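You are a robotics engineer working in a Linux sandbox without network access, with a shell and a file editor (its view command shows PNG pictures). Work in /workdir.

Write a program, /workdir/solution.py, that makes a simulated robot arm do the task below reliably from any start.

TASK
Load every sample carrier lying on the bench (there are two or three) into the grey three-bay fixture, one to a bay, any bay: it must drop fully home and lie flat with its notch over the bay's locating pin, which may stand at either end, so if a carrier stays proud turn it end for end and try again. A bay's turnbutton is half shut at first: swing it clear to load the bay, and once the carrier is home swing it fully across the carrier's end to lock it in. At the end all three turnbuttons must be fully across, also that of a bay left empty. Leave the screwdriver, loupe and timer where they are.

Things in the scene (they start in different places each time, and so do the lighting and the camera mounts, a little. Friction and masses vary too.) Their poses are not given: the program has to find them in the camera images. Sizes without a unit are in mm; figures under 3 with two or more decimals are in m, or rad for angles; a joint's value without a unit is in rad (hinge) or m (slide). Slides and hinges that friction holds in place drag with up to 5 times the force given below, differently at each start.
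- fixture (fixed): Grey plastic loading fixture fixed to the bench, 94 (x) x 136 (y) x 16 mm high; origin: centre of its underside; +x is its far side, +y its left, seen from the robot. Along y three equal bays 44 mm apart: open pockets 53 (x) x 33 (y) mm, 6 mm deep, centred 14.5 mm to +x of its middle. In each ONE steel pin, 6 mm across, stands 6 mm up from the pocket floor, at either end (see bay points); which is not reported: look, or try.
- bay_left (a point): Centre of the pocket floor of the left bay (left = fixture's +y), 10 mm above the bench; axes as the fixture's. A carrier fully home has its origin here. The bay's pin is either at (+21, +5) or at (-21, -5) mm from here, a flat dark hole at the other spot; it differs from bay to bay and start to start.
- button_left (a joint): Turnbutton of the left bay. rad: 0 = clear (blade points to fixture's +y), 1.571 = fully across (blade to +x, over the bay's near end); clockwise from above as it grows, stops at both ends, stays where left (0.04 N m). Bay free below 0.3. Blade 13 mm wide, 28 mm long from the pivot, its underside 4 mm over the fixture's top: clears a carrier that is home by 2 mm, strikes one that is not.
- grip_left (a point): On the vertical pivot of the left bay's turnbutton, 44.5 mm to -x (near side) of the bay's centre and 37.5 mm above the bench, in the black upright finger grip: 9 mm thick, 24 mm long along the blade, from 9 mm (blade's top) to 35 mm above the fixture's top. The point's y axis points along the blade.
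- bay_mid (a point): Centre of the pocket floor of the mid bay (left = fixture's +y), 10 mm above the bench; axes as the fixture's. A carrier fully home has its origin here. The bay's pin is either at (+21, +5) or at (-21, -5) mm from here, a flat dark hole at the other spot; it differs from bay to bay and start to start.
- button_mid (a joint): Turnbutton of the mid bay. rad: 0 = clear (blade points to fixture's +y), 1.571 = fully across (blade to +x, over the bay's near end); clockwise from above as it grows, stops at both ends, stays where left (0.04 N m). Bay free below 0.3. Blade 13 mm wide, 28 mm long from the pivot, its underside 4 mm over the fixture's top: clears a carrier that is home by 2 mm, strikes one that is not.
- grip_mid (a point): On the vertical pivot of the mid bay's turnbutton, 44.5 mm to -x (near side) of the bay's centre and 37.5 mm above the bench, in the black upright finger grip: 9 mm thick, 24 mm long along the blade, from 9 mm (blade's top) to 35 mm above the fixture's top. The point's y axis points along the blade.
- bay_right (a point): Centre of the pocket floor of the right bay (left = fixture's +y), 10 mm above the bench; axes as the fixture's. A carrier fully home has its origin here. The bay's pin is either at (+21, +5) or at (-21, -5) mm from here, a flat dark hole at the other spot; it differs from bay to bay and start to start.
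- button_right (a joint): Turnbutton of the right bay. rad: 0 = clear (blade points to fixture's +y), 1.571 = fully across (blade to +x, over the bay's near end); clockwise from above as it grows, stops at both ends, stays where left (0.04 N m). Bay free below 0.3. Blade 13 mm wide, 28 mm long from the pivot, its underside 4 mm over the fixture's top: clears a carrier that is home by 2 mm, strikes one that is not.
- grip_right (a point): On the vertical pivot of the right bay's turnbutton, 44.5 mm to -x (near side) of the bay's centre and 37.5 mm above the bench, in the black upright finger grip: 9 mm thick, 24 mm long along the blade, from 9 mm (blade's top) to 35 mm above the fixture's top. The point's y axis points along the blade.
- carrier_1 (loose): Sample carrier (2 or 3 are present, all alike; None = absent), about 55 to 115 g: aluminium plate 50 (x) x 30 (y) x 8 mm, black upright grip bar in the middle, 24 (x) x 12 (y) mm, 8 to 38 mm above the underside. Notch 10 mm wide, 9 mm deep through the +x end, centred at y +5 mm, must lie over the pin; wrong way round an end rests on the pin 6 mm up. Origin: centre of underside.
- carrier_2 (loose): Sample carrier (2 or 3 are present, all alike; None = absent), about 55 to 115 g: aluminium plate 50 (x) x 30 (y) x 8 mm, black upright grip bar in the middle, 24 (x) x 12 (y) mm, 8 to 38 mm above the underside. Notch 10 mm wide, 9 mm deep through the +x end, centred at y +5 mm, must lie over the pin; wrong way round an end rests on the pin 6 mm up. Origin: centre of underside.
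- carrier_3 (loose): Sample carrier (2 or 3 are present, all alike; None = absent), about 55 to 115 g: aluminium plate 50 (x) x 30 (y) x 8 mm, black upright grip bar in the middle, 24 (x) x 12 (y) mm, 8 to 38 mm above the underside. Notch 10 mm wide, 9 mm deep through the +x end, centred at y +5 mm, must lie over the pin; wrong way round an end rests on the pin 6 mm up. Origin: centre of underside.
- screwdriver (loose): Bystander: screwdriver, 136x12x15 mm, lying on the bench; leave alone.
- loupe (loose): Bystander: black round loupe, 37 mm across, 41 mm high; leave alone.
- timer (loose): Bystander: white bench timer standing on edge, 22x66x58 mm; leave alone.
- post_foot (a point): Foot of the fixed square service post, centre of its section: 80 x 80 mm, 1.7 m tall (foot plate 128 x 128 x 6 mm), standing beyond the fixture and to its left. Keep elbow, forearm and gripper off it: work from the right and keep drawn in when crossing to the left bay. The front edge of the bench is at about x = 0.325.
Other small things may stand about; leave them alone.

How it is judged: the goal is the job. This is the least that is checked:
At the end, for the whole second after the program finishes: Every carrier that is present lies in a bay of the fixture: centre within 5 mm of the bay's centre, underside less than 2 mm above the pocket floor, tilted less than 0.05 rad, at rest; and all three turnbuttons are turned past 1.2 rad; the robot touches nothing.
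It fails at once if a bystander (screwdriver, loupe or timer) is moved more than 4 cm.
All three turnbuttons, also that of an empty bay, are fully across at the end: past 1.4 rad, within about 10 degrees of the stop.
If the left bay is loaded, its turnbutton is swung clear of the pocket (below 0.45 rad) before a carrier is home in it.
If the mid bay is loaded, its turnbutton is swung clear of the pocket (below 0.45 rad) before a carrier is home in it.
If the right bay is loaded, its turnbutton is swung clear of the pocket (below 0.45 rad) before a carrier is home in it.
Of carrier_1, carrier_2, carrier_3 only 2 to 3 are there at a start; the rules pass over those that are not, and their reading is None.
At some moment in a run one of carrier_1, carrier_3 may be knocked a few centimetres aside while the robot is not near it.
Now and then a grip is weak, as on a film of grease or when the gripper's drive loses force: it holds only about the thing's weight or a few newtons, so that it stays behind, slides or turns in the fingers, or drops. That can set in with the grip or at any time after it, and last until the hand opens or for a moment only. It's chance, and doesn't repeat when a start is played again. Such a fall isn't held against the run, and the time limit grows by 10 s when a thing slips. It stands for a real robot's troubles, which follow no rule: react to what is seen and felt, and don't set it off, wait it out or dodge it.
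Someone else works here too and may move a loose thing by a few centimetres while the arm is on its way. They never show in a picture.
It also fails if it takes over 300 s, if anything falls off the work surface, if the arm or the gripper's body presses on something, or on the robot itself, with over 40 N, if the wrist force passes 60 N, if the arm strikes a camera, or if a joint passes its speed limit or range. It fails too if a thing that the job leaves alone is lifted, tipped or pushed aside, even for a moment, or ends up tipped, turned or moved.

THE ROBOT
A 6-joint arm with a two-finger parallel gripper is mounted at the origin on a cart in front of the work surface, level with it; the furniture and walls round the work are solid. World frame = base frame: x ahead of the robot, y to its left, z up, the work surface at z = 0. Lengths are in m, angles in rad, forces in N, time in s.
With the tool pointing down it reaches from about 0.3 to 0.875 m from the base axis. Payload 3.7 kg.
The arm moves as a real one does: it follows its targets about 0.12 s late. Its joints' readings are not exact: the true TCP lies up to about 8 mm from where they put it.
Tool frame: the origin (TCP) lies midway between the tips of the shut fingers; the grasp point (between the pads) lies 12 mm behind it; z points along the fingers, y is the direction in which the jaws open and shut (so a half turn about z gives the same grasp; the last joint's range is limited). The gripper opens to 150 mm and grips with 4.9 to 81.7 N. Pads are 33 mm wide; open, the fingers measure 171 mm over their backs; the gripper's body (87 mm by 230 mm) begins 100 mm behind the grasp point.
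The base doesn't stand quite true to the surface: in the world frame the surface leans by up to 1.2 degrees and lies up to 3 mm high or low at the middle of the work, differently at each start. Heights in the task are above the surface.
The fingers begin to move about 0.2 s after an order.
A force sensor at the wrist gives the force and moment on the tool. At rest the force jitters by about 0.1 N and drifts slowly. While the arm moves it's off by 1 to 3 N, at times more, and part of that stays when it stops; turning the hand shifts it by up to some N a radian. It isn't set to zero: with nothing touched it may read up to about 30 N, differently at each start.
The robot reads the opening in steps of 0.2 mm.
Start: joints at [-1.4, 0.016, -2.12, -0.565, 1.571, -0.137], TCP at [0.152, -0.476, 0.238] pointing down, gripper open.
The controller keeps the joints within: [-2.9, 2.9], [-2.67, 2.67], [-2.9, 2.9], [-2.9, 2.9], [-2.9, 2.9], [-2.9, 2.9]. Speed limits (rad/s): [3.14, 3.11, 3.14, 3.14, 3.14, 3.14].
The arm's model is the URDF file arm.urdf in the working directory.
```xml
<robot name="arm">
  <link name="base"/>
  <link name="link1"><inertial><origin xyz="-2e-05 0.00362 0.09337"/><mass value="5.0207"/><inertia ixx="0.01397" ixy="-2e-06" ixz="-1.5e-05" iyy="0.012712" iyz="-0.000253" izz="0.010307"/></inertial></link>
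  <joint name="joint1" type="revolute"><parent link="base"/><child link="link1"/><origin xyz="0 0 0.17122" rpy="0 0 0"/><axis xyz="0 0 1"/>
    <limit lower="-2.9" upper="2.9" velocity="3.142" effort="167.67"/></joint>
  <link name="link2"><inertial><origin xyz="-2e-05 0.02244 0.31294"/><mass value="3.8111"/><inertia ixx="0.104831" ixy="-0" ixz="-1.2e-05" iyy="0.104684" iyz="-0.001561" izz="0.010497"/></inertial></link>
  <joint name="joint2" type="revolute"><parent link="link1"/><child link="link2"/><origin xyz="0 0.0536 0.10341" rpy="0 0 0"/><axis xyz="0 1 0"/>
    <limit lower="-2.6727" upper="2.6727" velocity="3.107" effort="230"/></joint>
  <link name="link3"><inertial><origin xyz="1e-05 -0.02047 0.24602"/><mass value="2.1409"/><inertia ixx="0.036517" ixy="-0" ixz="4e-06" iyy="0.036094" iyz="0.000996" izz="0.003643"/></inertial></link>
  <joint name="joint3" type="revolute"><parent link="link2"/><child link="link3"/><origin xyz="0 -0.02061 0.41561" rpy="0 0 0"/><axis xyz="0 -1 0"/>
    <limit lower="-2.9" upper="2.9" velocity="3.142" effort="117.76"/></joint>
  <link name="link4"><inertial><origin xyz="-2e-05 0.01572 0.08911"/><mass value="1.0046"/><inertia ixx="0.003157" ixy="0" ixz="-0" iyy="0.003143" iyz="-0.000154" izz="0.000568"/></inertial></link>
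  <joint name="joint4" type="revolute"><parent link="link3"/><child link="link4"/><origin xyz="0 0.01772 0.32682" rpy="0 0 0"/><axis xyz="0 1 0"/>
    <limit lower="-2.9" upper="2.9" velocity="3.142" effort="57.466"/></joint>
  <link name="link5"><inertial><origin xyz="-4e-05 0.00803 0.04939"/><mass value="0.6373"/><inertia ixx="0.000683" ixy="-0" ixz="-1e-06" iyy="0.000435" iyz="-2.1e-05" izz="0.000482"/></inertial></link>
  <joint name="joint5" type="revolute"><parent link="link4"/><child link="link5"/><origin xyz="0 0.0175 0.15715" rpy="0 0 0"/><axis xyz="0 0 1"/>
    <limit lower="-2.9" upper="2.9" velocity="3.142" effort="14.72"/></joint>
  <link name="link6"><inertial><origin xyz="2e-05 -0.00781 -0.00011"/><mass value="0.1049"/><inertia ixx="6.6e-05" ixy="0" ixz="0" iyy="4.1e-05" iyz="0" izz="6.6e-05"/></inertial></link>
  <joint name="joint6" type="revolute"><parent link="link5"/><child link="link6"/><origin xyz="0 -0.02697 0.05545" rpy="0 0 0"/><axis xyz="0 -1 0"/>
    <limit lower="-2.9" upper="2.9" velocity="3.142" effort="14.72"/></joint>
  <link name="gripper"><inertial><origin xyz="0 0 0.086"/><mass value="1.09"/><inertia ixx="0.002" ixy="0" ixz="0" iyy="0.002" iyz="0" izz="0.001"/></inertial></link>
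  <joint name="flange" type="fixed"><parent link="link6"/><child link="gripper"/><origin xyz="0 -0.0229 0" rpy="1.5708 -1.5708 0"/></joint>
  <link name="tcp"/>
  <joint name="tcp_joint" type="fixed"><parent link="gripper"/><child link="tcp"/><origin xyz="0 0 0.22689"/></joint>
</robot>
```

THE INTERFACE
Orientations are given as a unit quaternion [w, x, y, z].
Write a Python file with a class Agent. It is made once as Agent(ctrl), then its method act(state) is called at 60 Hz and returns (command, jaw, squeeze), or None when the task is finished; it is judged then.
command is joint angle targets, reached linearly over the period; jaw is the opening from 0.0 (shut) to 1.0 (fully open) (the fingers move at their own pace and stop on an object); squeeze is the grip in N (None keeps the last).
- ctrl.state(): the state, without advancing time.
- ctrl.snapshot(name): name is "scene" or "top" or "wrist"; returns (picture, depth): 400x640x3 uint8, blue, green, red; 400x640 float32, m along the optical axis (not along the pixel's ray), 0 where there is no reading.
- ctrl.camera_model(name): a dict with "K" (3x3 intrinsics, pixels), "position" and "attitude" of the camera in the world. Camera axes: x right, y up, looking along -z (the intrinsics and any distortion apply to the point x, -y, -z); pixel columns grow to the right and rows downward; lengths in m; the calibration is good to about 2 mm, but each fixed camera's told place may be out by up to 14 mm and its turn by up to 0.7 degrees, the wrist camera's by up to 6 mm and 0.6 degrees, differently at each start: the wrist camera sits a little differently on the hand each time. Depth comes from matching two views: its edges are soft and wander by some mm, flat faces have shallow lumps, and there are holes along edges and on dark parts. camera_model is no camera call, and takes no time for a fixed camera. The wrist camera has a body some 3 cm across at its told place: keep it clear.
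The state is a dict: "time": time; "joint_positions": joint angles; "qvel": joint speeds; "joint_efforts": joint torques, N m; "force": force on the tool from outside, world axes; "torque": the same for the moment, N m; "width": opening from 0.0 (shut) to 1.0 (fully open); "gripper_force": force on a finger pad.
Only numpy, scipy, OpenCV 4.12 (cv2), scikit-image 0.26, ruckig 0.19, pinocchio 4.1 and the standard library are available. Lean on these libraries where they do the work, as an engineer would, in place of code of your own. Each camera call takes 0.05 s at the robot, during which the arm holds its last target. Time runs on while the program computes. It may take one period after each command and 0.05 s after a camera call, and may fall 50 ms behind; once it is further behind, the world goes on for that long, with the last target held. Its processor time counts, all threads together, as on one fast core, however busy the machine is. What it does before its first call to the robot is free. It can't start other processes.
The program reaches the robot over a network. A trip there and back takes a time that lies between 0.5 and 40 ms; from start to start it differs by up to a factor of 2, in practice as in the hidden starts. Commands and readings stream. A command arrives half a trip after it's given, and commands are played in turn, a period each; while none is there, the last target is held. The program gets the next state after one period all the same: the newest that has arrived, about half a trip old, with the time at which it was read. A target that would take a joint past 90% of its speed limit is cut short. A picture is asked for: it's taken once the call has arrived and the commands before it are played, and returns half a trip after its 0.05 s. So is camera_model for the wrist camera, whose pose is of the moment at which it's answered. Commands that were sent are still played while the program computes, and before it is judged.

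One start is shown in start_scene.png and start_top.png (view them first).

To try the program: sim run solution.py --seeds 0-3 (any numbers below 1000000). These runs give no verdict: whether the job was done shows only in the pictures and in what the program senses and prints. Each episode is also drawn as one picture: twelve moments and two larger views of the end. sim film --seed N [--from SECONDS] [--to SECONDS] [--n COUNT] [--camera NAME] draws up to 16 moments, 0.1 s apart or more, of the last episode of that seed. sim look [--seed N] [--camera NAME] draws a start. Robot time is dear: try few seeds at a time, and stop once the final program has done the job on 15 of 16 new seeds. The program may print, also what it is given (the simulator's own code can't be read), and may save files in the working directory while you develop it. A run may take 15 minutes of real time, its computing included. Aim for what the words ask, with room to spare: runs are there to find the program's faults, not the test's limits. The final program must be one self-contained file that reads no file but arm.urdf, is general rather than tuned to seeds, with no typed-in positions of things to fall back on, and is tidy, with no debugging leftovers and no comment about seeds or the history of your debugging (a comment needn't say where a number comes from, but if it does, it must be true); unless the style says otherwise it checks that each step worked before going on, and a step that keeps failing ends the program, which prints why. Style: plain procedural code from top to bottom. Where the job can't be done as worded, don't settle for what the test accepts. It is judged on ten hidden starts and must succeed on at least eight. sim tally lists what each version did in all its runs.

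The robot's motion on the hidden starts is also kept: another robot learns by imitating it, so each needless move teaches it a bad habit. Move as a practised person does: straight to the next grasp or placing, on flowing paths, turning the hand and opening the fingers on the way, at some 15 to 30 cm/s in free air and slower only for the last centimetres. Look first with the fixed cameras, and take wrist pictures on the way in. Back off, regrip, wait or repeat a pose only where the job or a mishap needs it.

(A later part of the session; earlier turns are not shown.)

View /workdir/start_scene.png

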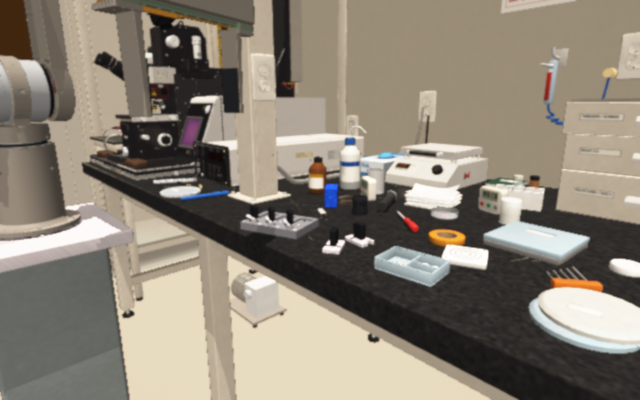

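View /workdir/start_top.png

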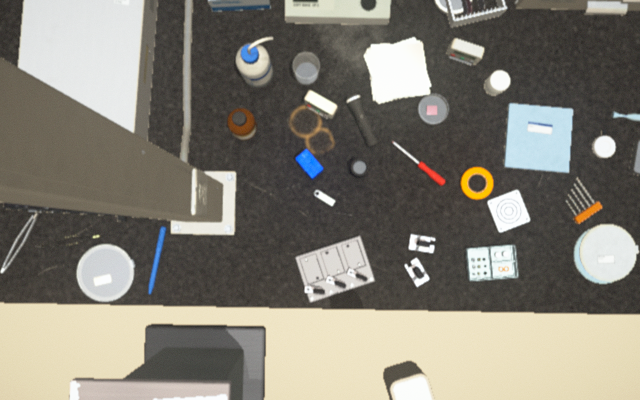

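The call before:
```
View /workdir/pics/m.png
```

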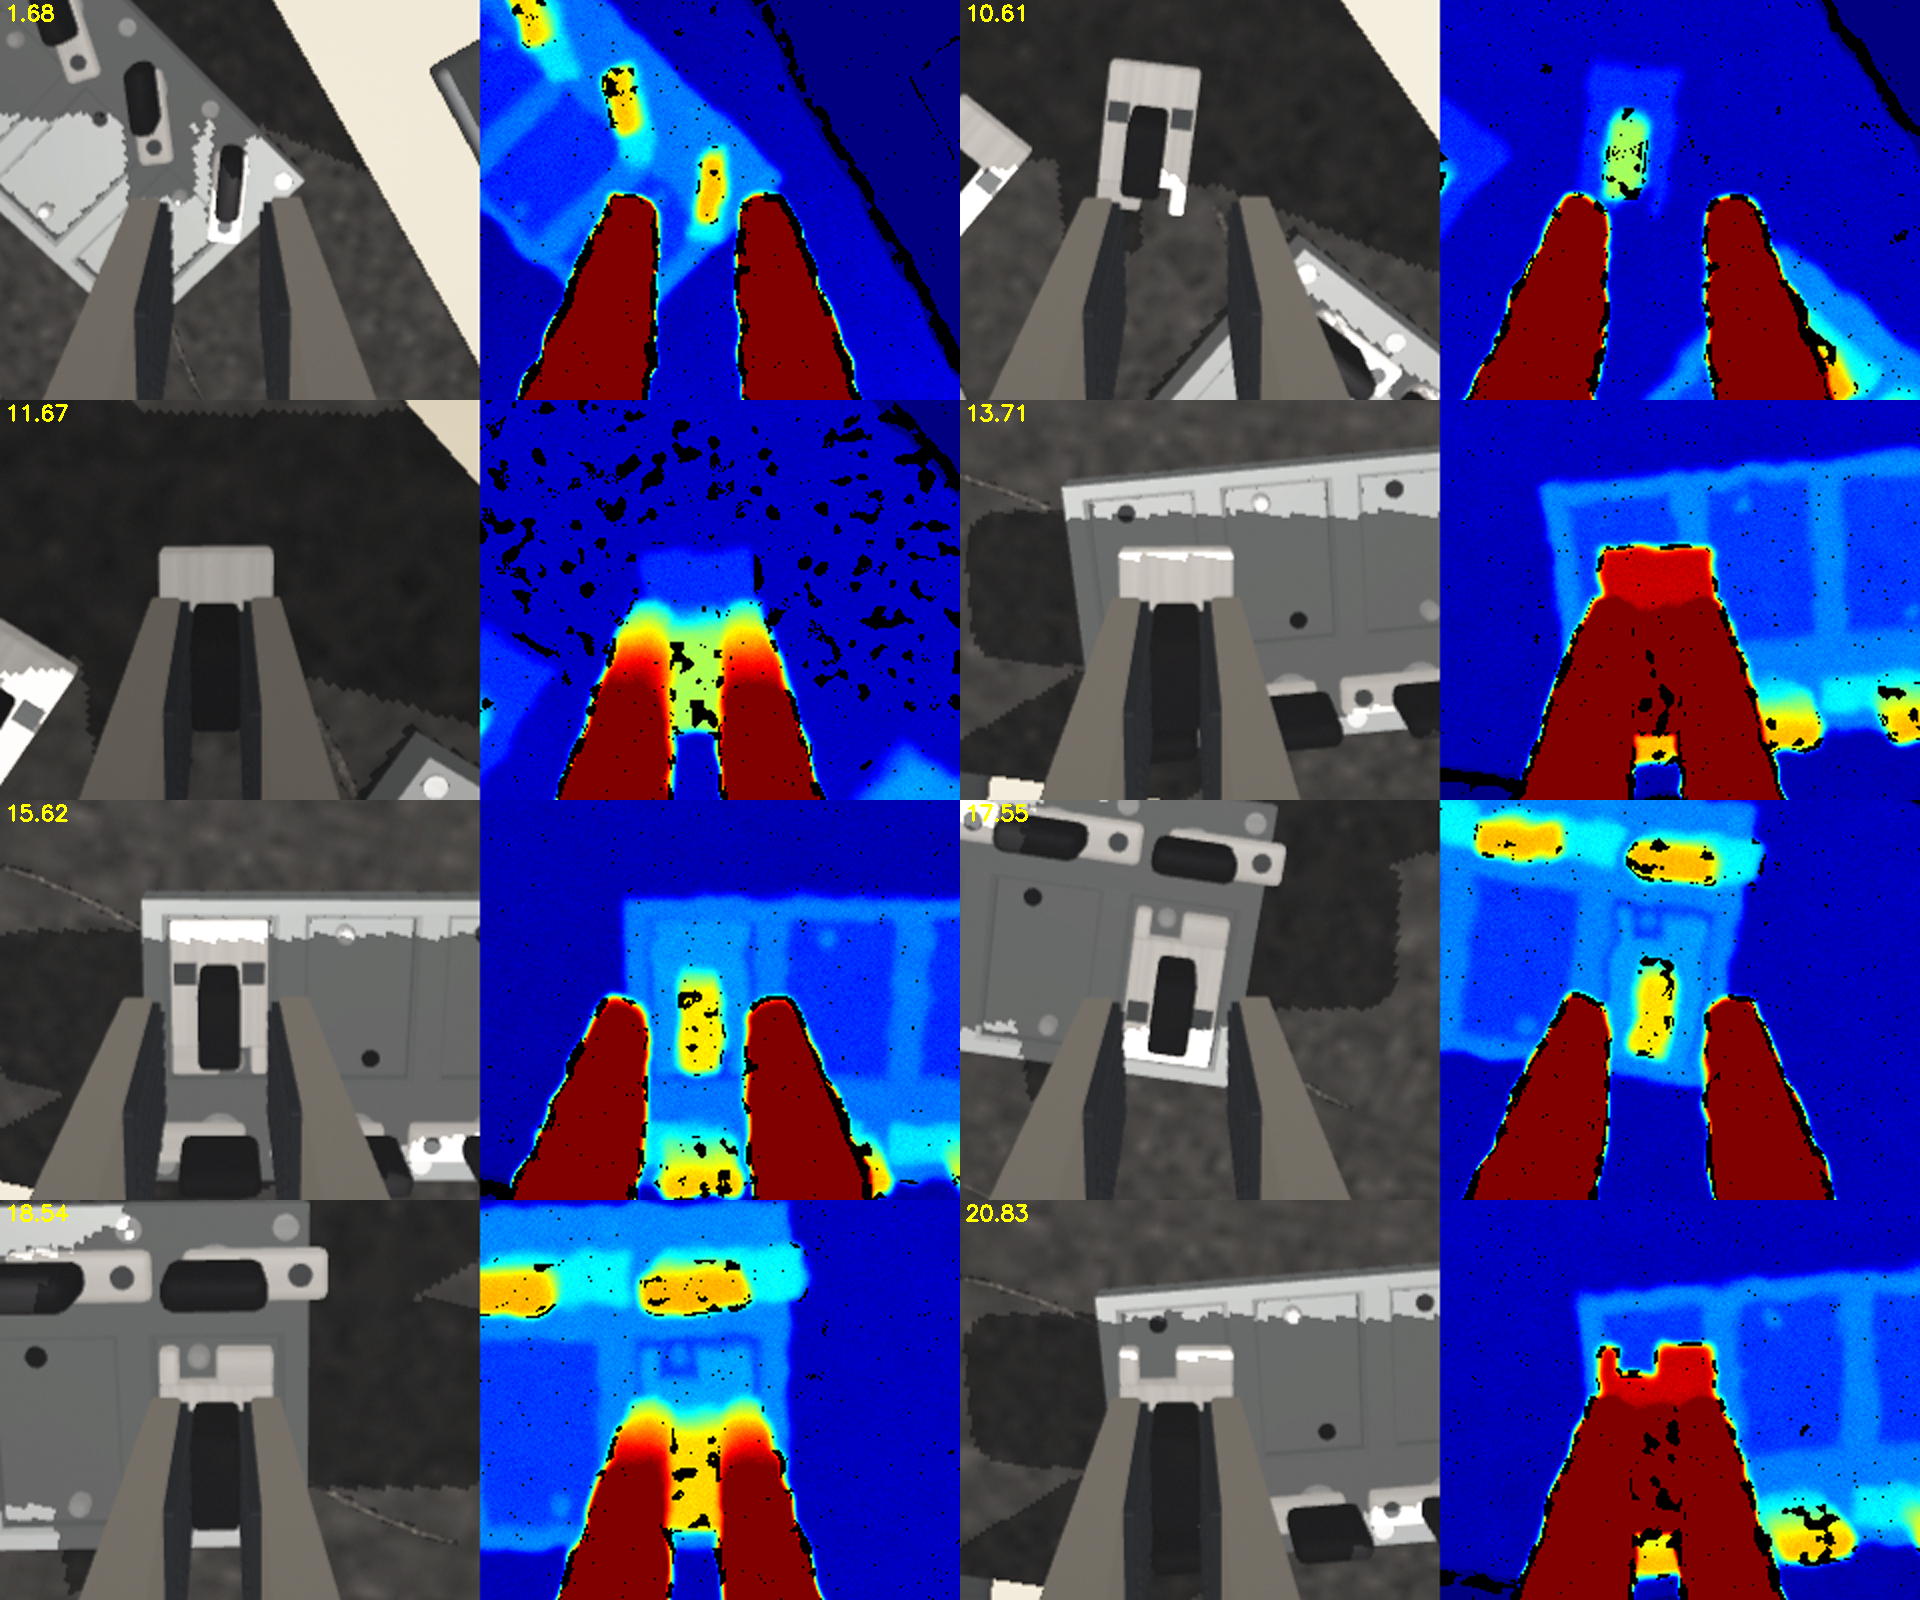

